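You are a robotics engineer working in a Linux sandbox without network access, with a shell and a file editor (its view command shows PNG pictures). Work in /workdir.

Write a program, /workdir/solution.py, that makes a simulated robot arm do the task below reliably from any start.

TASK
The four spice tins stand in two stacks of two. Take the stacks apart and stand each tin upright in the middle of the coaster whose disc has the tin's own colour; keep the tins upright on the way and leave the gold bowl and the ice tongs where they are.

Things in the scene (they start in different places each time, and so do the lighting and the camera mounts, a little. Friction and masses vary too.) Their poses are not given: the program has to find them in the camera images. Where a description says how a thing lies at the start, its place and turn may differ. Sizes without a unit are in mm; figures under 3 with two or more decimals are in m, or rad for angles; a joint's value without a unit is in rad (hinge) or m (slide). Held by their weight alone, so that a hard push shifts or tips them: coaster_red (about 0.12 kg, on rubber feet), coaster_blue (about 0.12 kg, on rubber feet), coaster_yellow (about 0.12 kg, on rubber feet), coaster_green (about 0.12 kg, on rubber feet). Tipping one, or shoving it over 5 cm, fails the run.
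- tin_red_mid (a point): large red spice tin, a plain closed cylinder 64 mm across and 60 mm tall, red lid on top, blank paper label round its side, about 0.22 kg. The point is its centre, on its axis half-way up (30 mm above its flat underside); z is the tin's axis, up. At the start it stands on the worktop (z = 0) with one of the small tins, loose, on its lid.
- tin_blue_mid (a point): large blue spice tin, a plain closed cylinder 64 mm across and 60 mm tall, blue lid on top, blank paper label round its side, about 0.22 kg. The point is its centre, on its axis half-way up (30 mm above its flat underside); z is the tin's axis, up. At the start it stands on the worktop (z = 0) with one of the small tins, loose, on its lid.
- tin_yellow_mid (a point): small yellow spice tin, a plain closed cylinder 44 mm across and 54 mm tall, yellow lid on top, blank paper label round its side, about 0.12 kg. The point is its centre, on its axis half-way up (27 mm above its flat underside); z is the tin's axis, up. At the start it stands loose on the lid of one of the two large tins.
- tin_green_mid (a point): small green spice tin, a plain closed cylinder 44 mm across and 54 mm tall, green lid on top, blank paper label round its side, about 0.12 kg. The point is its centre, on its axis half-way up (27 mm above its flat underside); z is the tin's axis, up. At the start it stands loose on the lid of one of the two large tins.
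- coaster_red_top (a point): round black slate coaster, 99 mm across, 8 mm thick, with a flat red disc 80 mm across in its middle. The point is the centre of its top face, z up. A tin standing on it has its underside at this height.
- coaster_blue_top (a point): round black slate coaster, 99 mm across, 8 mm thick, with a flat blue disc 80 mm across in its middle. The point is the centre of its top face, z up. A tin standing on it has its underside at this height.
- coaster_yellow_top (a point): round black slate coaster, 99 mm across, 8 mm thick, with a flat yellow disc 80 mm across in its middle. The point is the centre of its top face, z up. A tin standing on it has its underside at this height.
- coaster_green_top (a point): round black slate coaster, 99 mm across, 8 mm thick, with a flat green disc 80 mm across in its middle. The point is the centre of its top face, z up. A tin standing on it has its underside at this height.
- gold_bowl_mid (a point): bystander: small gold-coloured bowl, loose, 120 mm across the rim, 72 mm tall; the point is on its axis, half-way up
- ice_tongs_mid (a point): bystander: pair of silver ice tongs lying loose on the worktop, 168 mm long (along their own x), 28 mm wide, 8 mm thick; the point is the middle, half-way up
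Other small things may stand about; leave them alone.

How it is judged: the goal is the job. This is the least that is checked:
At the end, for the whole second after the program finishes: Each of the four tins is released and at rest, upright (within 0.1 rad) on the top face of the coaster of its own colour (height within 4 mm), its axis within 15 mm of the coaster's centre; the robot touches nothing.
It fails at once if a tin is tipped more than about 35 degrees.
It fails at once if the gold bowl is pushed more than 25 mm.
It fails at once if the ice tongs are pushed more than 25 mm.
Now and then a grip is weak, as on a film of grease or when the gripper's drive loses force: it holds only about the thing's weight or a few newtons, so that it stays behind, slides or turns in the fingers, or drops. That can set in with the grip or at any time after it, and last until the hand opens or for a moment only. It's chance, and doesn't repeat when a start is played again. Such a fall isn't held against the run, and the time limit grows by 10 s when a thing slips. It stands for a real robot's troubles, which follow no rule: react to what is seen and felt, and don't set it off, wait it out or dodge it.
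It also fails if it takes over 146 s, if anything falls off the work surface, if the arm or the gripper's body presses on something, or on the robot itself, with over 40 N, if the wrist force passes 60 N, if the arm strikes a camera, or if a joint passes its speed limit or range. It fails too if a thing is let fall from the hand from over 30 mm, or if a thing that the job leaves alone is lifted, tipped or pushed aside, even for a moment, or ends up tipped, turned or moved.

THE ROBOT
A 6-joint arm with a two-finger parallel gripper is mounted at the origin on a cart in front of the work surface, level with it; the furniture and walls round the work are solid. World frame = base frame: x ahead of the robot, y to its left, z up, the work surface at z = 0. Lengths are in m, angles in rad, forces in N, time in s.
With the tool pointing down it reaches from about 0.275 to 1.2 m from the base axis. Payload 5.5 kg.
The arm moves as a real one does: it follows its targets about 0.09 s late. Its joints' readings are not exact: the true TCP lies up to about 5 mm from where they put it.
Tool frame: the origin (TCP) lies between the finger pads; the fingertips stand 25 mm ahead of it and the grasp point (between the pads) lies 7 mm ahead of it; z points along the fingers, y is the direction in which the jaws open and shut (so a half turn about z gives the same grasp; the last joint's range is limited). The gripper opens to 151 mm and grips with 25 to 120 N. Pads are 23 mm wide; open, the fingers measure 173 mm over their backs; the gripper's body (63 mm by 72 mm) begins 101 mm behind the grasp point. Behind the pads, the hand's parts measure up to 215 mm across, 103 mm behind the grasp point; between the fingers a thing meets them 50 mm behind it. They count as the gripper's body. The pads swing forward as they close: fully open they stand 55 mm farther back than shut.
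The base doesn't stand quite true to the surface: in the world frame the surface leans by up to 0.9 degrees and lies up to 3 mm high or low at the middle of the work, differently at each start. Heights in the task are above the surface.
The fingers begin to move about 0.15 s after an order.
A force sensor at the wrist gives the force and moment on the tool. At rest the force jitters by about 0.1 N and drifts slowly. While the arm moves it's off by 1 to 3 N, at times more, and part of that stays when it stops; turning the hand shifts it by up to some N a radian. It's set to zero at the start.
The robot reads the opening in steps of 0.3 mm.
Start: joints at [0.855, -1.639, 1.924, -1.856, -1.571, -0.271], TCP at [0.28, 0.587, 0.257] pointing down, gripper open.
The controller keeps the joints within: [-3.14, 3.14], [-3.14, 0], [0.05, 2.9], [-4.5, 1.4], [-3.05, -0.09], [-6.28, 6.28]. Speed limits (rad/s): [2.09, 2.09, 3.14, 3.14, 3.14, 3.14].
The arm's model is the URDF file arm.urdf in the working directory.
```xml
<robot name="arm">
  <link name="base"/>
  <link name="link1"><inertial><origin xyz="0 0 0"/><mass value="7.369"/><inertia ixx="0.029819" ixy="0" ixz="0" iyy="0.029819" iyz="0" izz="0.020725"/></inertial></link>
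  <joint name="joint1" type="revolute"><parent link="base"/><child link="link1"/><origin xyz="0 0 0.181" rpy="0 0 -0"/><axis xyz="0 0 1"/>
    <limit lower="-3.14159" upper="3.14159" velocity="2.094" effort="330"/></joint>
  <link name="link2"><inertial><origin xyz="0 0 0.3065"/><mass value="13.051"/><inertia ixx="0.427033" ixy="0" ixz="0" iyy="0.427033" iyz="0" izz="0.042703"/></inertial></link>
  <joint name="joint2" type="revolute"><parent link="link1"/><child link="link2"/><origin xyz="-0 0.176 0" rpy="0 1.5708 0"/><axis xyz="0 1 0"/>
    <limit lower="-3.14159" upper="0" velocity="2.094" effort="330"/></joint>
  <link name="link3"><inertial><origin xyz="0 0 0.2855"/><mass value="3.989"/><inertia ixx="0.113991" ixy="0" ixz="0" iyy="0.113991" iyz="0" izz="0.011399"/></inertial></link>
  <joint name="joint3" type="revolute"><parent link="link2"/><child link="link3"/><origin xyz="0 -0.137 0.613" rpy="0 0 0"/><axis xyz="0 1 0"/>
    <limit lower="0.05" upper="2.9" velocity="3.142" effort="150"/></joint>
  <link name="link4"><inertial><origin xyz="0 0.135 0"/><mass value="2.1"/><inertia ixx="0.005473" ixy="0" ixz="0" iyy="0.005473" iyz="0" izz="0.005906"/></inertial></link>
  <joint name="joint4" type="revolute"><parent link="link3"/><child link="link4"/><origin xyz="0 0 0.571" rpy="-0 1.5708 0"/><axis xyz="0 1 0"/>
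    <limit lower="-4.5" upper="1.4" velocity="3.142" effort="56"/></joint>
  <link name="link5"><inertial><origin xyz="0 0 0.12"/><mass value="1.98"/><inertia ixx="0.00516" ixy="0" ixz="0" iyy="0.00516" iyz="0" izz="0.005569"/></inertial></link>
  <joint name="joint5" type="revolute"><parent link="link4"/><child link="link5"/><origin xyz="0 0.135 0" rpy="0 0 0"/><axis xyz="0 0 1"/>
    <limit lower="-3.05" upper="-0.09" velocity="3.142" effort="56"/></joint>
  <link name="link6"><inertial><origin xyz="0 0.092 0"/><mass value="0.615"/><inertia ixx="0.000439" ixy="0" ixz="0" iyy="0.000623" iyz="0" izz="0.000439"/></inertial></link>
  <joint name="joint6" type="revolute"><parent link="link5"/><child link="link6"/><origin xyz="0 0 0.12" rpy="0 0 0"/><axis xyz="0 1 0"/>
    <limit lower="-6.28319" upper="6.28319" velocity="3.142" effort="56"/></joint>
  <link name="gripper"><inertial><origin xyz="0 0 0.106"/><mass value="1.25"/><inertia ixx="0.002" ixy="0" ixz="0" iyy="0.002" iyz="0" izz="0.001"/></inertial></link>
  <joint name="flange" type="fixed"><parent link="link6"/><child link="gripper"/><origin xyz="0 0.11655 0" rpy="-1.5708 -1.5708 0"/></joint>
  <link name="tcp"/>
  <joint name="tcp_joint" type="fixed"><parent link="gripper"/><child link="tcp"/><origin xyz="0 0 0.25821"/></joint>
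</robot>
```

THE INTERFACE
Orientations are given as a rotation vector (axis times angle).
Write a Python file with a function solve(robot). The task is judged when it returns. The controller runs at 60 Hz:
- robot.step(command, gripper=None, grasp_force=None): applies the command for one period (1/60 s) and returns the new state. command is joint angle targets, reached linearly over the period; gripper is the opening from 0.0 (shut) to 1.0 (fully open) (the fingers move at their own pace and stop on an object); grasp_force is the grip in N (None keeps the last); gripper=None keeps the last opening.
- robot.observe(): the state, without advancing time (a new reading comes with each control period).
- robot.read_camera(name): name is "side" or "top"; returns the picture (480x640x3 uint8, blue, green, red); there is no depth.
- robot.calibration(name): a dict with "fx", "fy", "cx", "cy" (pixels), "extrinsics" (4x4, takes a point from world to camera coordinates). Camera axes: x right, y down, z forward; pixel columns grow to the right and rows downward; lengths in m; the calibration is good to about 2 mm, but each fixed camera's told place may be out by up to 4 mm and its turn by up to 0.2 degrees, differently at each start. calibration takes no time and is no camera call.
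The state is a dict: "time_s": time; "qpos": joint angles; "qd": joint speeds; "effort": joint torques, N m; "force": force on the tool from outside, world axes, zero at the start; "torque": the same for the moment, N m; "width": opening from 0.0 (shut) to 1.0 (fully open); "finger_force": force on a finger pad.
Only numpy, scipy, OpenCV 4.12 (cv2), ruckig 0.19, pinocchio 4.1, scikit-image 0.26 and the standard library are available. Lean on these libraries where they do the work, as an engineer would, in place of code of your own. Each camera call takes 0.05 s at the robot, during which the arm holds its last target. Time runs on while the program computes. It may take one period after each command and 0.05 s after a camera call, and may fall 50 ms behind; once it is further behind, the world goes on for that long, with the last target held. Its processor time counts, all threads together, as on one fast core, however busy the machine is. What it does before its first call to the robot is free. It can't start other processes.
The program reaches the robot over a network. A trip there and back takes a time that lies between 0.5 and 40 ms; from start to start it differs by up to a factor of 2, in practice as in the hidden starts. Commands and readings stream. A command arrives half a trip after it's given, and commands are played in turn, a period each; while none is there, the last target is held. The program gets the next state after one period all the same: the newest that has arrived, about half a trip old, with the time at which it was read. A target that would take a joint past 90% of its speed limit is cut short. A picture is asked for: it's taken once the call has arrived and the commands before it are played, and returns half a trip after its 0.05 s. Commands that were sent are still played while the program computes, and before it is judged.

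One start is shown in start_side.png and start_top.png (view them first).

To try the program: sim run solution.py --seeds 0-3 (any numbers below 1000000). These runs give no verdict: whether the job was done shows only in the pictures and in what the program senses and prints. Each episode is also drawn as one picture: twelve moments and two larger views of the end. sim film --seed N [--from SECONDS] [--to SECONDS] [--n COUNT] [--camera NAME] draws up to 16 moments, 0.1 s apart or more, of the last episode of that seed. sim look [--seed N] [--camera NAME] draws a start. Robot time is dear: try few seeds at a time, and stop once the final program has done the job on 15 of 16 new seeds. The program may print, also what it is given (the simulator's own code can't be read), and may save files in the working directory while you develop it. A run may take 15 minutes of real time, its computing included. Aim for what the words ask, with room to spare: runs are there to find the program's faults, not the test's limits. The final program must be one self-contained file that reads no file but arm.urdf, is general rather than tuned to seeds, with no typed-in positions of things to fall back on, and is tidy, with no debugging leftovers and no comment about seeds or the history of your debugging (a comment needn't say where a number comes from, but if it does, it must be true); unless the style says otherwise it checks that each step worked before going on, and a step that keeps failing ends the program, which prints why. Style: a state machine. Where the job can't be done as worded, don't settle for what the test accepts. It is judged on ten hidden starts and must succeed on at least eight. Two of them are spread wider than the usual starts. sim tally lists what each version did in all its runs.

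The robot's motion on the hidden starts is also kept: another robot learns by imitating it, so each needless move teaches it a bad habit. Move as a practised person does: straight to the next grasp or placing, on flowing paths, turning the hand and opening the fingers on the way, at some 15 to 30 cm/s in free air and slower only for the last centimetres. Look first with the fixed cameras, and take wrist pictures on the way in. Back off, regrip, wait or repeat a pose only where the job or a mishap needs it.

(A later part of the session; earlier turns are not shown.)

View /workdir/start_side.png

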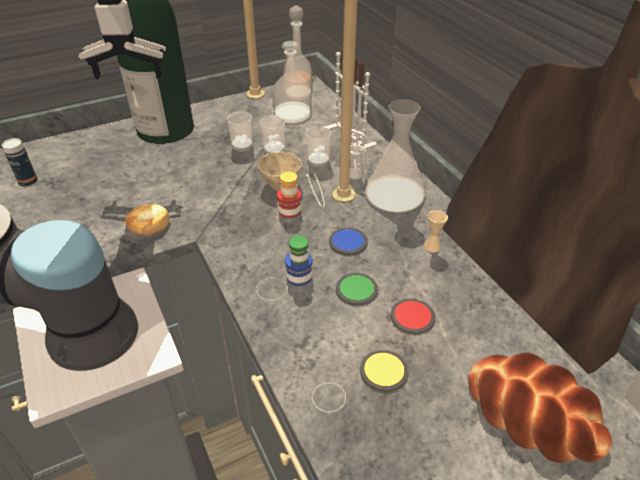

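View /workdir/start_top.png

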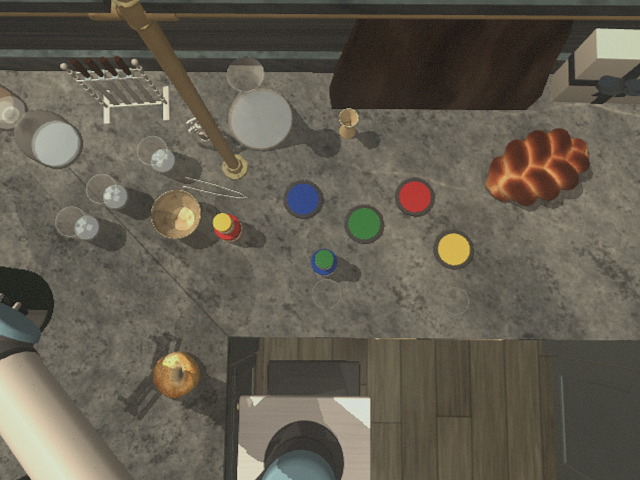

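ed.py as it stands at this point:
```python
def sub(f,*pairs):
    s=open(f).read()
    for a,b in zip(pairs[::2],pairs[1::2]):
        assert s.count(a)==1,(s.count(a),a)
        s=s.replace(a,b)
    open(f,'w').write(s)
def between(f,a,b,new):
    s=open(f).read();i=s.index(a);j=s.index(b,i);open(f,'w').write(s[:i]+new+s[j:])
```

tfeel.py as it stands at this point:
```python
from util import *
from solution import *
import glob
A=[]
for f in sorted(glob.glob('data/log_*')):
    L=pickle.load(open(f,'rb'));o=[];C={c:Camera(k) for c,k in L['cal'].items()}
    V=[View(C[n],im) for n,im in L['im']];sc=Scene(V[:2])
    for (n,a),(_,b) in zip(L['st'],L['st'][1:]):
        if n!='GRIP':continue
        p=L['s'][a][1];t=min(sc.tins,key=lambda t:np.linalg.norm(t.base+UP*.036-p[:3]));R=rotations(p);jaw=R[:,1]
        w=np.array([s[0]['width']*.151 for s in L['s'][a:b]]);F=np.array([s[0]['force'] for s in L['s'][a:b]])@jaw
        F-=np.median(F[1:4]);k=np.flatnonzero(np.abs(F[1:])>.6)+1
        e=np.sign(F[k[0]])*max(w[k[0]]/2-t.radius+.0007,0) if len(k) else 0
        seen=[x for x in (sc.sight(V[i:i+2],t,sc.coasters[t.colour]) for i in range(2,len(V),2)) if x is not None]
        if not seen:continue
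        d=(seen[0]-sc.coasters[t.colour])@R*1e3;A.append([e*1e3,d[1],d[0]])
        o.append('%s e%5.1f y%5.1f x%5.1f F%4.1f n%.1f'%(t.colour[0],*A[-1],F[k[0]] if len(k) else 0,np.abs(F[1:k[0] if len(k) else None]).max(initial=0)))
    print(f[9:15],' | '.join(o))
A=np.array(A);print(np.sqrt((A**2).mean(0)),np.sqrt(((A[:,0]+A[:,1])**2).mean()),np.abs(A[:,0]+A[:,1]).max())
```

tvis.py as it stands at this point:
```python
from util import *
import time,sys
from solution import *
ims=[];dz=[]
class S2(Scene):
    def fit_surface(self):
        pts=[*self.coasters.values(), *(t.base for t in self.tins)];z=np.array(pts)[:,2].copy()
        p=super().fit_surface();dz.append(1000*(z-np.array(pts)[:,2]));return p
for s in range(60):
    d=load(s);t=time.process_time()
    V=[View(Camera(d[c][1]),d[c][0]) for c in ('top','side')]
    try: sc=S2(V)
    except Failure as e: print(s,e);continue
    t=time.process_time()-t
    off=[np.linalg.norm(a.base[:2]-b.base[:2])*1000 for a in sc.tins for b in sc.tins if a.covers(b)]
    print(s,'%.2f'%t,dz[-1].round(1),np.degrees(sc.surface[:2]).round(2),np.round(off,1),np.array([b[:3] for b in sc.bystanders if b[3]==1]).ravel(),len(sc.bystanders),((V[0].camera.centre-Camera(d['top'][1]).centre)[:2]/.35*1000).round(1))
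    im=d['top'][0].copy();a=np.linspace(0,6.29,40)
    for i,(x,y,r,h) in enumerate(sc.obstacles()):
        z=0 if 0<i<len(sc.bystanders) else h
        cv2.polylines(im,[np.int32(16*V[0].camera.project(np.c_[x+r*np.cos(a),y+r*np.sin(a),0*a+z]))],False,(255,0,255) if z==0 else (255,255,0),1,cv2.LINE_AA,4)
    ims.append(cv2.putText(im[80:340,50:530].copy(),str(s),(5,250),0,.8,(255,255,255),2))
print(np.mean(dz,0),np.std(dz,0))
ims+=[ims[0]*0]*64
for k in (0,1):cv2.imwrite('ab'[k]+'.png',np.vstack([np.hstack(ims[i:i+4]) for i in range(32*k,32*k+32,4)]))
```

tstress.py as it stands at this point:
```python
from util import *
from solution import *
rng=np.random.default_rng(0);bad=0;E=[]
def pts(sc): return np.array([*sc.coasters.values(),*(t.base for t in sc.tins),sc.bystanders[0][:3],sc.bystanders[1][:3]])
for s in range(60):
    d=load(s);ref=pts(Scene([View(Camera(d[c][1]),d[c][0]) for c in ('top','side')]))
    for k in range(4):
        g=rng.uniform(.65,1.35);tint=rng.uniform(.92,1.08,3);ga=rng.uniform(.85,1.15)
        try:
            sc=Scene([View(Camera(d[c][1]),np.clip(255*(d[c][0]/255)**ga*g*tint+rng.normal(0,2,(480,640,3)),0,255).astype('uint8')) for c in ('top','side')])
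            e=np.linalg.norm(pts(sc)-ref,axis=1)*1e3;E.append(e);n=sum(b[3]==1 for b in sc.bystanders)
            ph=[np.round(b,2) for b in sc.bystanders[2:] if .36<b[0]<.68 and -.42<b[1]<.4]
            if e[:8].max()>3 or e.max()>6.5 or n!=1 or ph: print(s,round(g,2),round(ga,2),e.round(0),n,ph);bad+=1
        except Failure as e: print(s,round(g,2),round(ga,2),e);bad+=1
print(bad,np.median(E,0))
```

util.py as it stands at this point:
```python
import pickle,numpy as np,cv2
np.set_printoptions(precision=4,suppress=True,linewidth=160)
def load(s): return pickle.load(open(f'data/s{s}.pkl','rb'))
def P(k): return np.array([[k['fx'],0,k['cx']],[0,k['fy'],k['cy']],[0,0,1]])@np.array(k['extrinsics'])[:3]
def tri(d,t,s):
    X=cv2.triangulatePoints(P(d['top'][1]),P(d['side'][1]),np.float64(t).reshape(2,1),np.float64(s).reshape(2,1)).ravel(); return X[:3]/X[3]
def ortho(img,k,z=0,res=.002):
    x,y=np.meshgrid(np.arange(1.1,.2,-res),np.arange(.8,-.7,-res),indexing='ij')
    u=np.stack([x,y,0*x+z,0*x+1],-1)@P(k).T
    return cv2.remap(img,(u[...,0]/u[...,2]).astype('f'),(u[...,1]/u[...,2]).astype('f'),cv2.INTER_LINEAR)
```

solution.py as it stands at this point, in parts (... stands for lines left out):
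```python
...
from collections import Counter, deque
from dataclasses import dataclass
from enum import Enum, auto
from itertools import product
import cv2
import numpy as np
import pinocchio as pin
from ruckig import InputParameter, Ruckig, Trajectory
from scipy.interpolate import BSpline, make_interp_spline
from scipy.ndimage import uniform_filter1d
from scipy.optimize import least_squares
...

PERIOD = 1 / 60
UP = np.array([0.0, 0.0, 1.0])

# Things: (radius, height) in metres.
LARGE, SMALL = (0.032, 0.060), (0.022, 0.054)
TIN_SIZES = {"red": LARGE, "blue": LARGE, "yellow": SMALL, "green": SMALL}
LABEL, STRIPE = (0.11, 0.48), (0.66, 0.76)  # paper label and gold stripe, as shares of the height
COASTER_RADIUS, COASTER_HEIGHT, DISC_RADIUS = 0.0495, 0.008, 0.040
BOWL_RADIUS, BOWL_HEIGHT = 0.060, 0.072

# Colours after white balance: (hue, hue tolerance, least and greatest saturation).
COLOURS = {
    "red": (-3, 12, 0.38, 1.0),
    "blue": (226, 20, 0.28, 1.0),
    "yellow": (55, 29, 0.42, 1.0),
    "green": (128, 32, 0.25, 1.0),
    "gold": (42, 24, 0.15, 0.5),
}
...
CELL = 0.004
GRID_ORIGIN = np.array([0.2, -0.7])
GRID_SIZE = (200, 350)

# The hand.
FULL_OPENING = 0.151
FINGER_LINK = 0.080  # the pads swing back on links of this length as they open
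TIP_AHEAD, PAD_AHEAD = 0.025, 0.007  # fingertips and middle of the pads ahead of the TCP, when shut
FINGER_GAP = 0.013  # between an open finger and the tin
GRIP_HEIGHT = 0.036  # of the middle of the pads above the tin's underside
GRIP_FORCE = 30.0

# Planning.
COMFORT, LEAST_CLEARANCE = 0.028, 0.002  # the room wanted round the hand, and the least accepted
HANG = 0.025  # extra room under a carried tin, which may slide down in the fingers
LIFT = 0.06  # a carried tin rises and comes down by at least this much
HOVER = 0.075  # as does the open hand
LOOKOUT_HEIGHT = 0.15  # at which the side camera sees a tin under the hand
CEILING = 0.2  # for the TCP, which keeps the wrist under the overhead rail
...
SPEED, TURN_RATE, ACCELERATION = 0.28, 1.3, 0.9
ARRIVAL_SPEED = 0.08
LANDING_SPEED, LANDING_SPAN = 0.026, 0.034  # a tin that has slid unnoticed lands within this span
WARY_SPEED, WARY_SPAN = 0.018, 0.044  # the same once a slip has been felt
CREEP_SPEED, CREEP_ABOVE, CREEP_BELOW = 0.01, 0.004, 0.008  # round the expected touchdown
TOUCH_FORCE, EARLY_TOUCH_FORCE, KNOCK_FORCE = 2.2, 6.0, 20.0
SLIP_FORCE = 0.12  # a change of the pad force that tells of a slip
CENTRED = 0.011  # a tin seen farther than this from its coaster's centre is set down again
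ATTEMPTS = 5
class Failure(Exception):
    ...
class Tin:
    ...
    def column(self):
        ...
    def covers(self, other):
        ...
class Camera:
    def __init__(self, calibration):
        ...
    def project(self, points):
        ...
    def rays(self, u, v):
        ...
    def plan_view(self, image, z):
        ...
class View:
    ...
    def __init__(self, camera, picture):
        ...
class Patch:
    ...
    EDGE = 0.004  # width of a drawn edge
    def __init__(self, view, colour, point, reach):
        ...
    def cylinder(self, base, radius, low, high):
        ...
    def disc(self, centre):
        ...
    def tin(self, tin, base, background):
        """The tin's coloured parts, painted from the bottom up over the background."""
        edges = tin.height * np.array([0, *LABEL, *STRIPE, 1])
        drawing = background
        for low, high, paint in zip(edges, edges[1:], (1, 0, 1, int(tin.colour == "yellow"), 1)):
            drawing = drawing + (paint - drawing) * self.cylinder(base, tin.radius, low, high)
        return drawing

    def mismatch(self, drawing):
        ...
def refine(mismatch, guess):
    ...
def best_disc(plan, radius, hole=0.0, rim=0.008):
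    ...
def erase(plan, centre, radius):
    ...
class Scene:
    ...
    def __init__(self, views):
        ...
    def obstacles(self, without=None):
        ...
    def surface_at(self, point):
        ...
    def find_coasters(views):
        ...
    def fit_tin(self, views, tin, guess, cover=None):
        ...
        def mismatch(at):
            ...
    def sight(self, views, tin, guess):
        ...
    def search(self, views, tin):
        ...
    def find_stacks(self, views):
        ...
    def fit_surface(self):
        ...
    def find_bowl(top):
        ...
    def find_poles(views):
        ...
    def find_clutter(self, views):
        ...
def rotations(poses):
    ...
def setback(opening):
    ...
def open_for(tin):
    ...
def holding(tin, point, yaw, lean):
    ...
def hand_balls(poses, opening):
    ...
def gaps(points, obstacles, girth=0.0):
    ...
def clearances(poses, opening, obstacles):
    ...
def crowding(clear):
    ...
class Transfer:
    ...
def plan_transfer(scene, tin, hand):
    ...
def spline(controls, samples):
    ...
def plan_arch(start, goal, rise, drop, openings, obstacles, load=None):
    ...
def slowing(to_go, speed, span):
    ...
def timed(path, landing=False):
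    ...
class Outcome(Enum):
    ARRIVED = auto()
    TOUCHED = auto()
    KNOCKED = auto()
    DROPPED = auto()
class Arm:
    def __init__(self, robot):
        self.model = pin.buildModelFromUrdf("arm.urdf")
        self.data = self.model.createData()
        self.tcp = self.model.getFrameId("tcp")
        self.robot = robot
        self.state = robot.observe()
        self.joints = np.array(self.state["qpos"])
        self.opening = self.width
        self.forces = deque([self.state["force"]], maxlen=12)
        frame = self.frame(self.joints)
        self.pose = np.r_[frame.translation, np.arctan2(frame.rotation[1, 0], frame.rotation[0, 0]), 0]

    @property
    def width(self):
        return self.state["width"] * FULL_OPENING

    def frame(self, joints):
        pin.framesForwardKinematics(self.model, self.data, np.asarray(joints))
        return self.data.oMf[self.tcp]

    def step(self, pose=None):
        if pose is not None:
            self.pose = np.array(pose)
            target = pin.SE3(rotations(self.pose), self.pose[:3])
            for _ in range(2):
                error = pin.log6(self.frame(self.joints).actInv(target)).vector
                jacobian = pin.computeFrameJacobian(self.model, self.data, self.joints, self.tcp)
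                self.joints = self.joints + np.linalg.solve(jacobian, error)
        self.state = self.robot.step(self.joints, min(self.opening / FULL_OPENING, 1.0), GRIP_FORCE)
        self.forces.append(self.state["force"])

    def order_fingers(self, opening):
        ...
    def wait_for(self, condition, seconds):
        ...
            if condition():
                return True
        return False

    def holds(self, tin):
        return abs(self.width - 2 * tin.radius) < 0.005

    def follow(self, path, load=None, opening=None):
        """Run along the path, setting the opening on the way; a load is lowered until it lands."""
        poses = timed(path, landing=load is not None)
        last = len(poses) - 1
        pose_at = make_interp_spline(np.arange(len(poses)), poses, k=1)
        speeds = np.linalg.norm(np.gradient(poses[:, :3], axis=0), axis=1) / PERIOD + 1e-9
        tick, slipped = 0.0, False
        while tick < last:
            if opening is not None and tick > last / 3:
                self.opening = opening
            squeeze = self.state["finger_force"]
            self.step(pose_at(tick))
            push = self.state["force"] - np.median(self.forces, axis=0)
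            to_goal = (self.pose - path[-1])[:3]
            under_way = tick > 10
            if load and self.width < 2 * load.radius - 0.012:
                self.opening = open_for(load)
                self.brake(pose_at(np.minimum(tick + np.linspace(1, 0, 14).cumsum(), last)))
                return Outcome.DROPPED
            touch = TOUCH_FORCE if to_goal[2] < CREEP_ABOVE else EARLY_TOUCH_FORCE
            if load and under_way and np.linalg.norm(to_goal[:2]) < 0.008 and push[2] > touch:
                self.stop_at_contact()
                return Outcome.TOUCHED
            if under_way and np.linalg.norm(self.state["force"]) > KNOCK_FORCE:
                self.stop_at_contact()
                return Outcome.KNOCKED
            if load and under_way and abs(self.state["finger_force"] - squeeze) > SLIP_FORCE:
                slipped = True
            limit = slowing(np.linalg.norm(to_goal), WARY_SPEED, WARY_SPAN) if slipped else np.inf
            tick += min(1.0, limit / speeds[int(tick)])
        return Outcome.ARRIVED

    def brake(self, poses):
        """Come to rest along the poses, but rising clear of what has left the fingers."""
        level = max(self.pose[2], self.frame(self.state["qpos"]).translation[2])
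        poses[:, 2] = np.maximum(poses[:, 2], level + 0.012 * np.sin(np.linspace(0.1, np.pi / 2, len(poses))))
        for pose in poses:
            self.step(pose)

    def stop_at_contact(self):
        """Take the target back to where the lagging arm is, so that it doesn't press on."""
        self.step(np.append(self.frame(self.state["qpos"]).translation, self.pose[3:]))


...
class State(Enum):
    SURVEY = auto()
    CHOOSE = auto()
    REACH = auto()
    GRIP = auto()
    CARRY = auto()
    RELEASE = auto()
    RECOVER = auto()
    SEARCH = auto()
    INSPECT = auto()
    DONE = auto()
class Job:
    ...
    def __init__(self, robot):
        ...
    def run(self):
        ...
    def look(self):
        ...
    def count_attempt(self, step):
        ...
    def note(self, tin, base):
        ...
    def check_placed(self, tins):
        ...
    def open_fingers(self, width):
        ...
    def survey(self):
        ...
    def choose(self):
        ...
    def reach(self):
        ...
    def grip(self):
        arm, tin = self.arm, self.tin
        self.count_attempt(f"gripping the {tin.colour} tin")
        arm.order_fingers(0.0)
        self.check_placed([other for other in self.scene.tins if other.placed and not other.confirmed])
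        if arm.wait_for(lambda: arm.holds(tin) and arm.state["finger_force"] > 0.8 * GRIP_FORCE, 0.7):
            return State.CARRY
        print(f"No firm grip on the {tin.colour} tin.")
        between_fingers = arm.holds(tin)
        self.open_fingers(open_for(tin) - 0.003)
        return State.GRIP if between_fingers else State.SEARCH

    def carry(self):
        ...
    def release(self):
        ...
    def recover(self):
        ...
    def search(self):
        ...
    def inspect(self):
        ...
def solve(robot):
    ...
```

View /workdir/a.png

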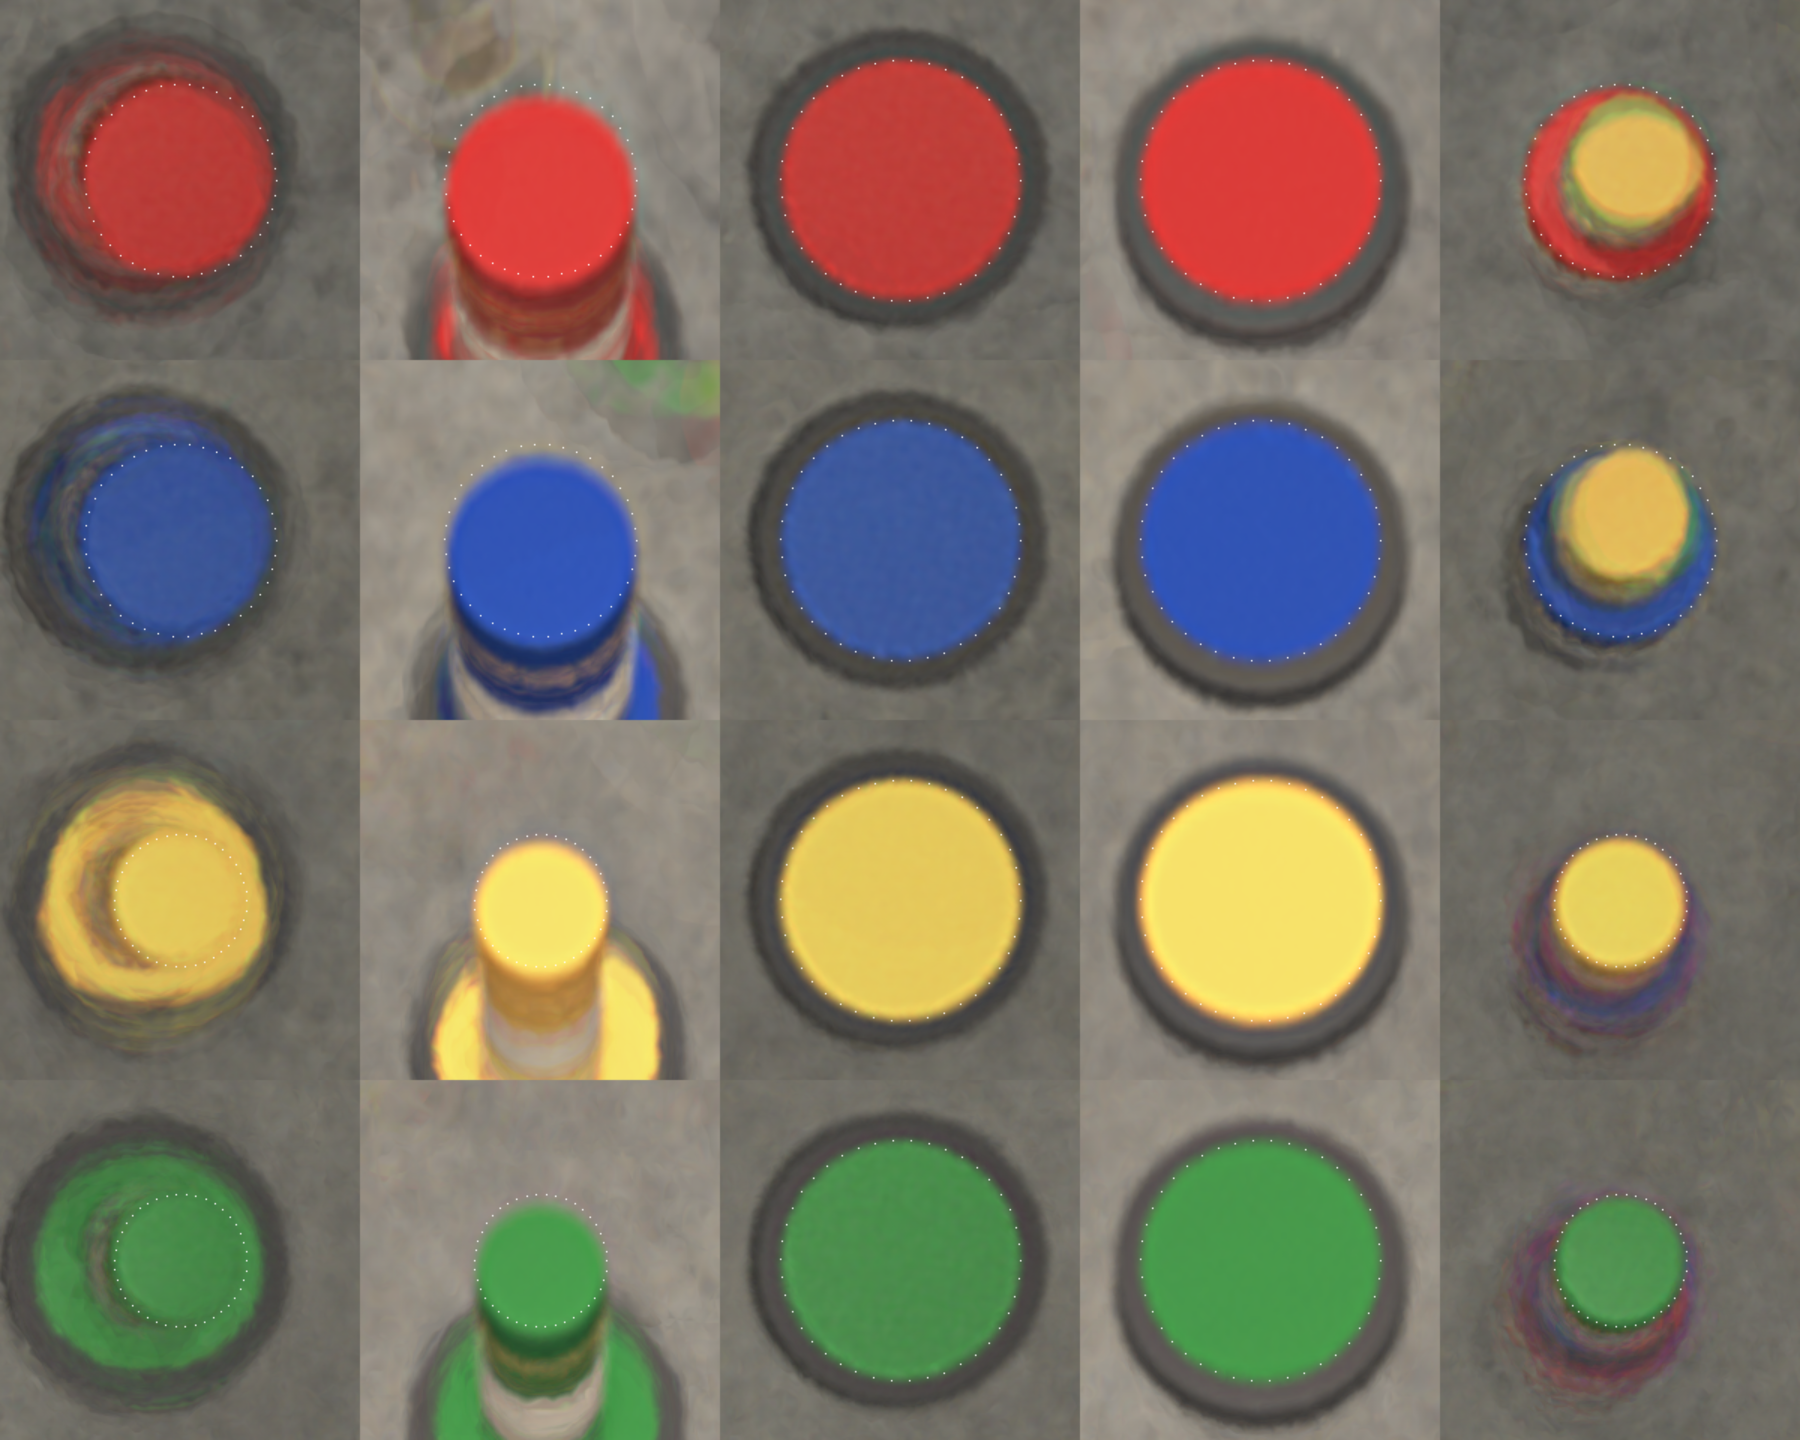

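```bash
cd /workdir; python3 - <<'E'
from ed import *
f='solution.py'
sub(f,"(0.11, 0.48), (0.66, 0.76)","(0.15, 0.52), (0.70, 0.80)",
"COASTER_RADIUS, COASTER_HEIGHT, DISC","LID_OVERHANG = 0.001\nCOASTER_RADIUS, COASTER_HEIGHT, DISC",
"            drawing = drawing + (paint - drawing) * self.cylinder(base, tin.radius, low, high)",
"            radius = tin.radius if high == tin.height else tin.radius - LID_OVERHANG\n            drawing = drawing + (paint - drawing) * self.cylinder(base, radius, low, high)",
"FINGER_GAP = 0.013","FINGER_GAP = 0.015",
"        self.opening = self.width\n","        self.opening = self.width\n        self.correction = np.zeros(3)  # from a place as the cameras tell it to the same as the joints do\n",
"rotations(self.pose), self.pose[:3])","rotations(self.pose), self.pose[:3] + self.correction)",
'self.frame(self.state["qpos"]).translation[2]',"self.position[2]",
'self.frame(self.state["qpos"]).translation,',"self.position,",
"    def frame(",'''    @property
    def position(self):
        return self.frame(self.state["qpos"]).translation - self.correction

    def frame(''',
"    def follow(",'''    def await_grip(self, tin):
        """Wait for the closing fingers to grip the tin firmly.

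        The nearer pad meets the tin first and pushes it to the middle. The opening at that
        moment tells by how much the hand is off along the jaws, and corrects all later moves.
        """
        jaw = rotations(self.pose)[:, 1]
        miss = None
        for _ in range(round(0.7 / PERIOD)):
            self.step()
            push = jaw @ (self.forces[-1] - self.forces[-3])
            if miss is None and abs(push) > 0.8 and self.width < open_for(tin) - 0.003:
                miss = np.sign(push) * max(self.width / 2 - tin.radius, 0) * jaw
            if self.holds(tin) and self.state["finger_force"] > 0.8 * GRIP_FORCE:
                if miss is not None:
                    self.correction += miss
                    self.pose[:3] -= miss
                return True
        return False

    def follow(''',
'arm.wait_for(lambda: arm.holds(tin) and arm.state["finger_force"] > 0.8 * GRIP_FORCE, 0.7)','arm.await_grip(tin)')
E
export OPENBLAS_NUM_THREADS=1; python3 tfeel.py | tail -4; python3 tvis.py | sed -n '1,10p;$p'|cut -c1-100; python3 tstress.py
cat > twide.py <<'E'
from util import *
from solution import *
import copy
rng=np.random.default_rng(1);d=load(0);base=Scene([View(Camera(d[c][1]),d[c][0]) for c in ('top','side')]);res=[]
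for n in range(200):
    sc=copy.deepcopy(base);occ=[(b[0],b[1],max(b[2],.03)) for b in sc.bystanders[1:]]
    def put(r,y0,y1,g):
        while 1:
            p=rng.uniform([.37,y0],[.74,y1])
            if all(np.hypot(p[0]-x,p[1]-y)>r+q+.004 for x,y,q in occ):occ.append((*p,r+g));return p
    sc.bystanders[0]=(*put(.06,0,.33,.008),.06,.072)
    for a,b in((0,2),(1,3)):
        p=put(.036,-.12,.38,.02);sc.tins[a].base=np.r_[p,0];sc.tins[b].base=np.r_[p,.06]
    for c in sc.coasters: sc.coasters[c]=np.r_[put(.05,-.52,.1,.005),.008]
    pose=np.array([.28,.587,.257,1.126,0]);op=.151;m=1;ln=0
    try:
      for k in range(4):
        w='transfer';tr=min(filter(None,[plan_transfer(sc,t,pose) for t in sc.tins if not t.placed and not any(o.covers(t) for o in sc.tins)]),key=lambda t:t.cost);t=tr.tin
        w='reach';p1=plan_arch(pose,tr.pick,np.clip(.119-pose[2],0,HOVER),HOVER,(op,open_for(t)),sc.obstacles())
        w='carry';p2=plan_arch(tr.pick,tr.place,LIFT,LIFT,[2*t.radius]*2,sc.obstacles(t),t)
        m=min(m,clearances(p1[:200],op,sc.obstacles()).min(),clearances(p1[200:],open_for(t),sc.obstacles()).min(),clearances(p2,2*t.radius,sc.obstacles(t)).min());ln=max(ln,abs(tr.pick[4]))
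        pose=tr.place;op=open_for(t);t.base=sc.coasters[t.colour];t.placed=True
      res.append((m*1e3,np.degrees(ln)))
    except Exception as e: print(n,w,k,pose,[(t.base,sc.coasters[t.colour]) for t in sc.tins if not t.placed][:2],np.round(sc.bystanders[0],3))
print(np.percentile(res,[0,2,5,20,50,90,100],axis=0).T)
E
python3 twide.py
cat > hook.py <<'E'

_carry=Job.carry;_done=set();_drop=[False]
def carry(self):
    c=self.tin.colour;_drop[0]=c not in _done
    if _drop[0]:
        _done.add(c);self.transfer.place[:2]+={'yellow':(-.1,0),'green':(-.02,-.012),'red':(0,.058),'blue':(0,0)}[c]
    return _carry(self)
Job.carry=carry
def HOOK(job,g):
    if job.now=='CARRY' and _drop[0] and np.linalg.norm((job.arm.pose-job.transfer.place)[:3])<.017:
        _drop[0]+=1
        return open_for(job.tin)/.151
    return g
_w=Arm.width.fget
def _width(a):
    if _drop[0]>14: _drop[0]=False;return 0.0
    return _w(a)
Arm.width=property(_width)
E
cat solution.py devtail.py hook.py > dev_drop.py; sim run dev_drop.py --seeds 0
```

```text
da75b8 y e  3.2 y -0.5 x  2.6 F 3.2 n0.1 | g e  2.5 y -2.3 x -1.4 F 1.6 n0.1 | b e  3.2 y -3.2 x  0.1 F 6.2 n0.2 | r e  3.9 y -3.1 x  1.3 F 8.6 n0.1
dac0d9 y e  6.5 y -6.0 x  3.8 F 3.7 n0.2 | g e  7.2 y -5.6 x  2.0 F 1.3 n0.1 | b e  6.5 y -6.6 x  2.6 F 2.8 n0.1 | r e  6.5 y -8.1 x  1.6 F 2.8 n0.1
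feaf8a g e  0.5 y -0.7 x  2.4 F 4.4 n0.2 | y e  1.2 y -0.0 x -0.4 F 1.6 n0.2 | r e  0.5 y -0.4 x  1.4 F 3.0 n0.1 | b e  0.5 y -0.7 x -0.8 F 4.6 n0.3
[3.3913 3.0291 1.7848] 1.3778244496151775 3.645272481307697
0 0.12 [-0.3  0.1  0.1  0.2 -0.7  0.1  0.6 -0.2] [0.01 0.21] [2.6 4. ] [0.7269 0.1885 0.0168] 38 [-5
1 0.12 [-0.2 -0.4  0.5  0.7  0.3 -0.2  0.2 -0.9] [-0.67 -0.21] [1.7 2.2] [0.726  0.1903 0.0184] 33 [
2 0.12 [ 0.1 -0.  -0.2  0.7 -0.3 -1.2  0.4  0.2] [0.5  0.57] [2.1 3.1] [0.723  0.1867 0.0168] 42 [-1
3 0.11 [ 0.5 -0.2  0.7 -0.2  0.1 -0.3 -0.  -0.3] [ 0.72 -0.31] [3.4 2.6] [0.7252 0.1911 0.0168] 45 [
4 0.11 [ 0.1 -0.1  0.5 -0.2  0.2  0.2 -0.1 -0.7] [-0.12 -0.24] [2.8 2.5] [0.7219 0.189  0.0168] 36 [
5 0.12 [ 0.4  0.5 -0.2 -0.4  0.2 -1.1  0.2 -0. ] [0.32 0.89] [2.  3.8] [0.7177 0.18   0.0152] 39 [-0
6 0.13 [-0.1  0.7 -0.5  0.1 -0.5 -1.8  1.7  0.3] [-0.45  0.04] [4.8 3.4] [0.7328 0.194  0.0168] 29 [
7 0.11 [ 0.2  0.2 -0.2 -0.4  0.4 -0.4  0.3 -0.2] [0.44 0.53] [0.6 2.4] [0.7228 0.1887 0.0168] 36 [-4
8 0.11 [-0.2 -0.3  0.3  0.1 -0.6  0.6  0.2 -0.2] [-0.37 -0.34] [1.1 2.8] [0.7256 0.1873 0.0168] 37 [
9 0.12 [-0.2  0.1  0.1  0.1  0.1  0.1  0.3 -1. ] [-0.49 -0.36] [3.8 1.4] [0.7269 0.1921 0.0168] 34 [
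[ 0.0355  0.1847  0.0997 -0.0256 -0.2398 -0.4834  0.653  -0.2245] [0.2601 0.342  0.2364 0.2547 0.423
35 0.85 1.14 [0. 0. 0. 0. 0. 0. 0. 0. 0. 0.] 1 [array([ 0.48, -0.24,  0.02,  0.11])]
52 1.21 1.14 [0. 0. 0. 0. 0. 0. 0. 0. 0. 0.] 1 [array([ 0.56, -0.2 ,  0.03,  0.11]), array([ 0.58, -0.19,  0.02,  0.11])]
56 1.35 1.1 [0. 0. 0. 0. 0. 0. 0. 0. 0. 1.] 1 [array([ 0.48, -0.24,  0.02,  0.11])]
56 0.76 1.14 [0. 0. 0. 0. 0. 0. 0. 0. 0. 1.] 1 [array([ 0.56, -0.21,  0.02,  0.11]), array([ 0.48, -0.24,  0.02,  0.11])]
4 [0.1266 0.1318 0.1499 0.1413 0.2161 0.1948 0.1849 0.2496 0.     0.6575]
25 reach 1 [ 0.7142 -0.3757  0.0479  1.126   0.    ] [(array([0.7061, 0.2574, 0.    ]), array([ 0.4811, -0.1259,  0.008 ])), (array([0.4356, 0.2912, 0.    ]), array([ 0.5018, -0.3872,  0.008 ]))] [0.454 0.031 0.06  0.072]
161 reach 2 [ 0.7077 -0.3734  0.0443  1.126   0.    ] [(array([0.703 , 0.2554, 0.    ]), array([ 0.4868, -0.5059,  0.008 ])), (array([0.703 , 0.2554, 0.06  ]), array([ 0.4046, -0.0623,  0.008 ]))] [0.594 0.123 0.06  0.072]
[[ 9.7073 15.0839 15.1497 15.1806 15.2232 15.2802 15.3045]
 [ 0.      0.      0.      0.      0.      6.     12.    ]]
seed 0: ran (52.77 s, 0.64 s of it while the program computed)
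  peaks (forces smoothed over 0.04 s; joint_speed as a share of its limit): {'wrist_N': 12.35, 'joint_speed': 0.36}
  printed:
     grip 3.5 yellow [0.514 0.141 0.102 1.126 0.   ] w 42.4 ff 30 F 5
    The yellow tin has slipped out of the fingers.
     carry 7.4 RECOVER [ 0.441 -0.385  0.074  1.126  0.   ] slope -1.9 dz 25.7 F 4 minff 0
    The yellow tin stands 96.1 mm from its coaster's centre.
     grip 11.8 green [ 0.458 -0.043  0.101  1.126  0.   ] w 42.6 ff 30 F 4
    The green tin has slipped out of the fingers.
     carry 14.6 RECOVER [0.669 0.039 0.075 1.126 0.   ] slope 0.3 dz 25.5 F 3 minff 0
    The green tin stands 22.0 mm from its coaster's centre.
     grip 22.0 red [0.512 0.141 0.038 1.126 0.   ] w 62.1 ff 29 F 17
    The red tin has slipped out of the fingers.
     carry 25.3 RECOVER [ 0.635 -0.232  0.07   1.126  0.   ] slope -1.3 dz 25.6 F 16 minff 0
    The red tin stands 73.3 mm from its coaster's centre.
     grip 30.0 blue [ 0.458 -0.039  0.037  1.126  0.   ] w 62.1 ff 29 F 18
    The blue tin has slipped out of the fingers.
     carry 32.7 RECOVER [ 0.488 -0.253  0.07   1.126  0.   ] slope -0.8 dz 25.5 F 15 minff 0
    The blue tin stands 0.6 mm from its coaster's centre.
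     grip 35.2 red [ 0.634 -0.216  0.039  1.126  0.   ] w 62.9 ff 29 F 12
     carry 37.8 RELEASE [ 0.635 -0.29   0.047  1.126  0.   ] slope -0.3 dz 2.9 F 12 minff 29
    The red tin stands 10.7 mm from its coaster's centre.
     grip 40.5 yellow [ 0.445 -0.384  0.039  0.568  0.   ] w 42.9 ff 28 F 17
     carry 43.5 RELEASE [ 0.541 -0.385  0.048  0.568  0.   ] slope 0.0 dz 0.3 F 10 minff 29
    The yellow tin stands 1.2 mm from its coaster's centre.
     grip 47.0 green [0.67  0.041 0.047 0.568 0.   ] w 42.4 ff 30 F 5
     carry 50.0 RELEASE [0.689 0.052 0.047 0.568 0.   ] slope 0.0 dz -2.2 F 6 minff 30
    The red tin stands 10.8 mm from its coaster's centre.
    The blue tin stands 0.6 mm from its coaster's centre.
    The yellow tin stands 1.2 mm from its coaster's centre.
    The green tin stands 3.2 mm from its coaster's centre.
    Done: all four tins stand on their coasters.
     log 502010
seed 0 drawn, picture: /workdir/pics/film_32_0.png
1 run
```

View /workdir/pics/film_32_0.png

```bash
cd /workdir; python3 -c "
from util import *
L=pickle.load(open('data/log_502010.pkl','rb'));print([(n,round(i/60,1)) for n,i in L['st']]);I=[i for n,i in L['im']];print(len(I))
cv2.imwrite('a.png',np.vstack([np.hstack([I[k+j][130:450,150:530] for k in range(8,18,2)]) for j in (0,1)]+[np.hstack([I[k+j][130:450,150:530] for k in range(18,28,2)]) for j in (0,1)]))
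from solution import *
C={c:Camera(k) for c,k in L['cal'].items()};V=[View(C[n],im) for n,im in L['im']];sc=Scene(V[:2]);f=sc.fit_tin
def g(*a):
    r=f(*a);print('  ',r);return r
sc.fit_tin=g
for k in (8,10): print(k,sc.search(V[k:k+2],sc.tins[3]))
for k in (14,16): print(k,sc.search(V[k:k+2],sc.tins[0]))
"
```

View /workdir/a.png

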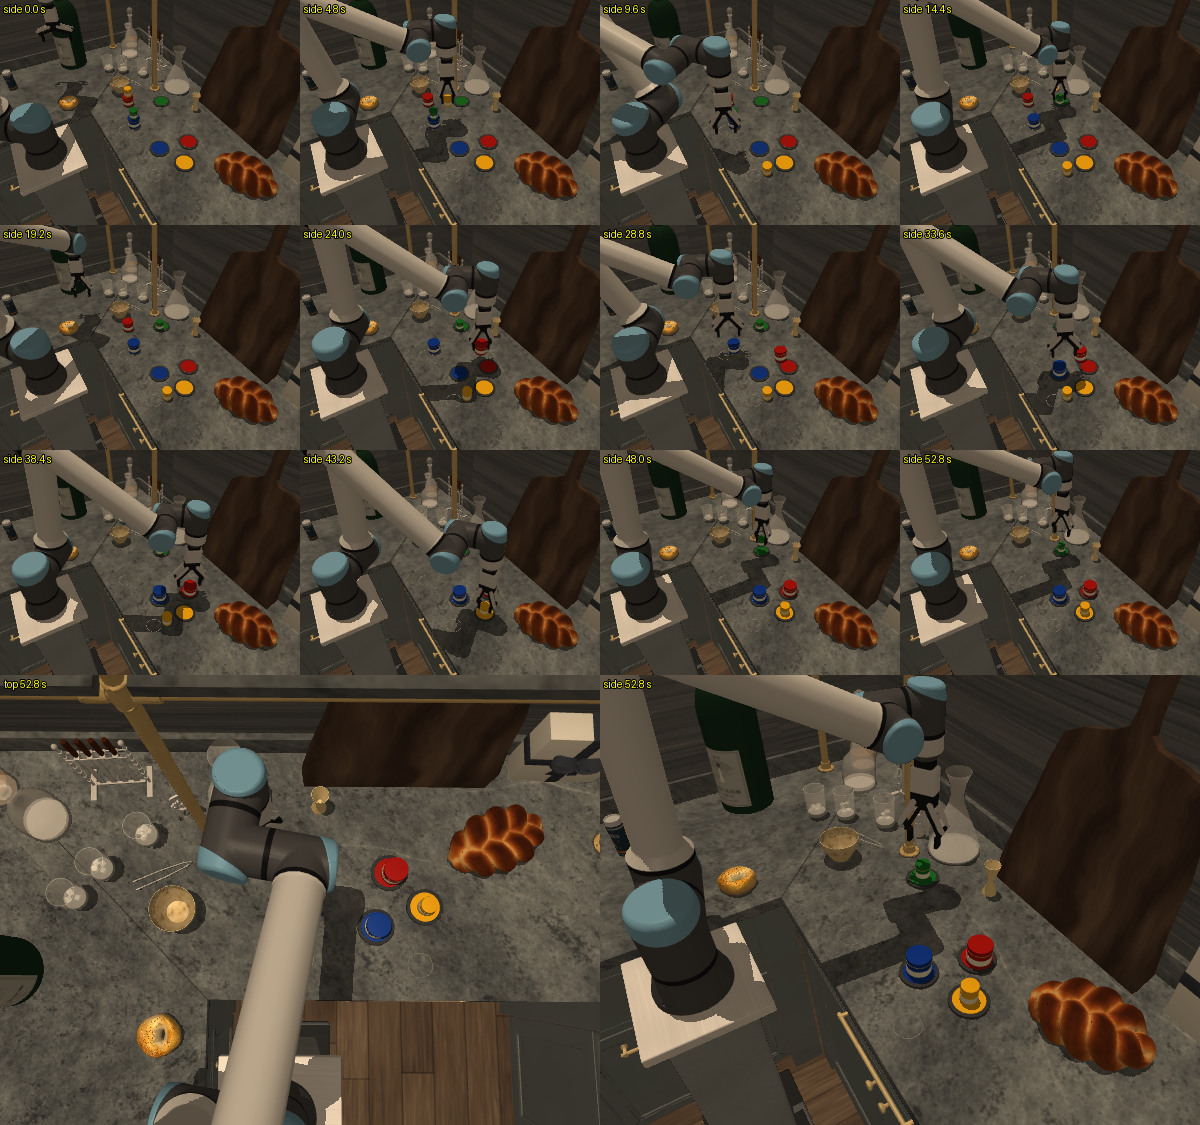

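```text
[('SURVEY', 0.0), ('CHOOSE', 0.0), ('REACH', 0.0), ('GRIP', 2.9), ('CARRY', 3.3), ('RECOVER', 7.2), ('SEARCH', 7.2), ('CHOOSE', 9.0), ('REACH', 9.0), ('GRIP', 10.8), ('CARRY', 11.2), ('RECOVER', 14.0), ('SEARCH', 14.0), ('SEARCH', 16.4), ('CHOOSE', 18.1), ('REACH', 18.1), ('GRIP', 20.4), ('CARRY', 20.7), ('RECOVER', 24.1), ('SEARCH', 24.1), ('CHOOSE', 26.4), ('REACH', 26.4), ('GRIP', 27.9), ('CARRY', 28.3), ('RECOVER', 31.0), ('CHOOSE', 31.1), ('REACH', 31.1), ('GRIP', 33.0), ('CARRY', 33.4), ('RELEASE', 36.0), ('CHOOSE', 36.2), ('REACH', 36.2), ('GRIP', 38.4), ('CARRY', 38.6), ('RELEASE', 41.6), ('CHOOSE', 41.8), ('REACH', 41.8), ('GRIP', 44.7), ('CARRY', 45.0), ('RELEASE', 48.0), ('CHOOSE', 48.2), ('INSPECT', 48.2)]
24
Traceback (most recent call last):
  File "<string>", line 4, in <module>
    cv2.imwrite('a.png',np.vstack([np.hstack([I[k+j][130:450,150:530] for k in range(8,18,2)]) for j in (0,1)]+[np.hstack([I[k+j][130:450,150:530] for k in range(18,28,2)]) for j in (0,1)]))
                                                                                                                           ~^^^^^
IndexError: list index out of range
```

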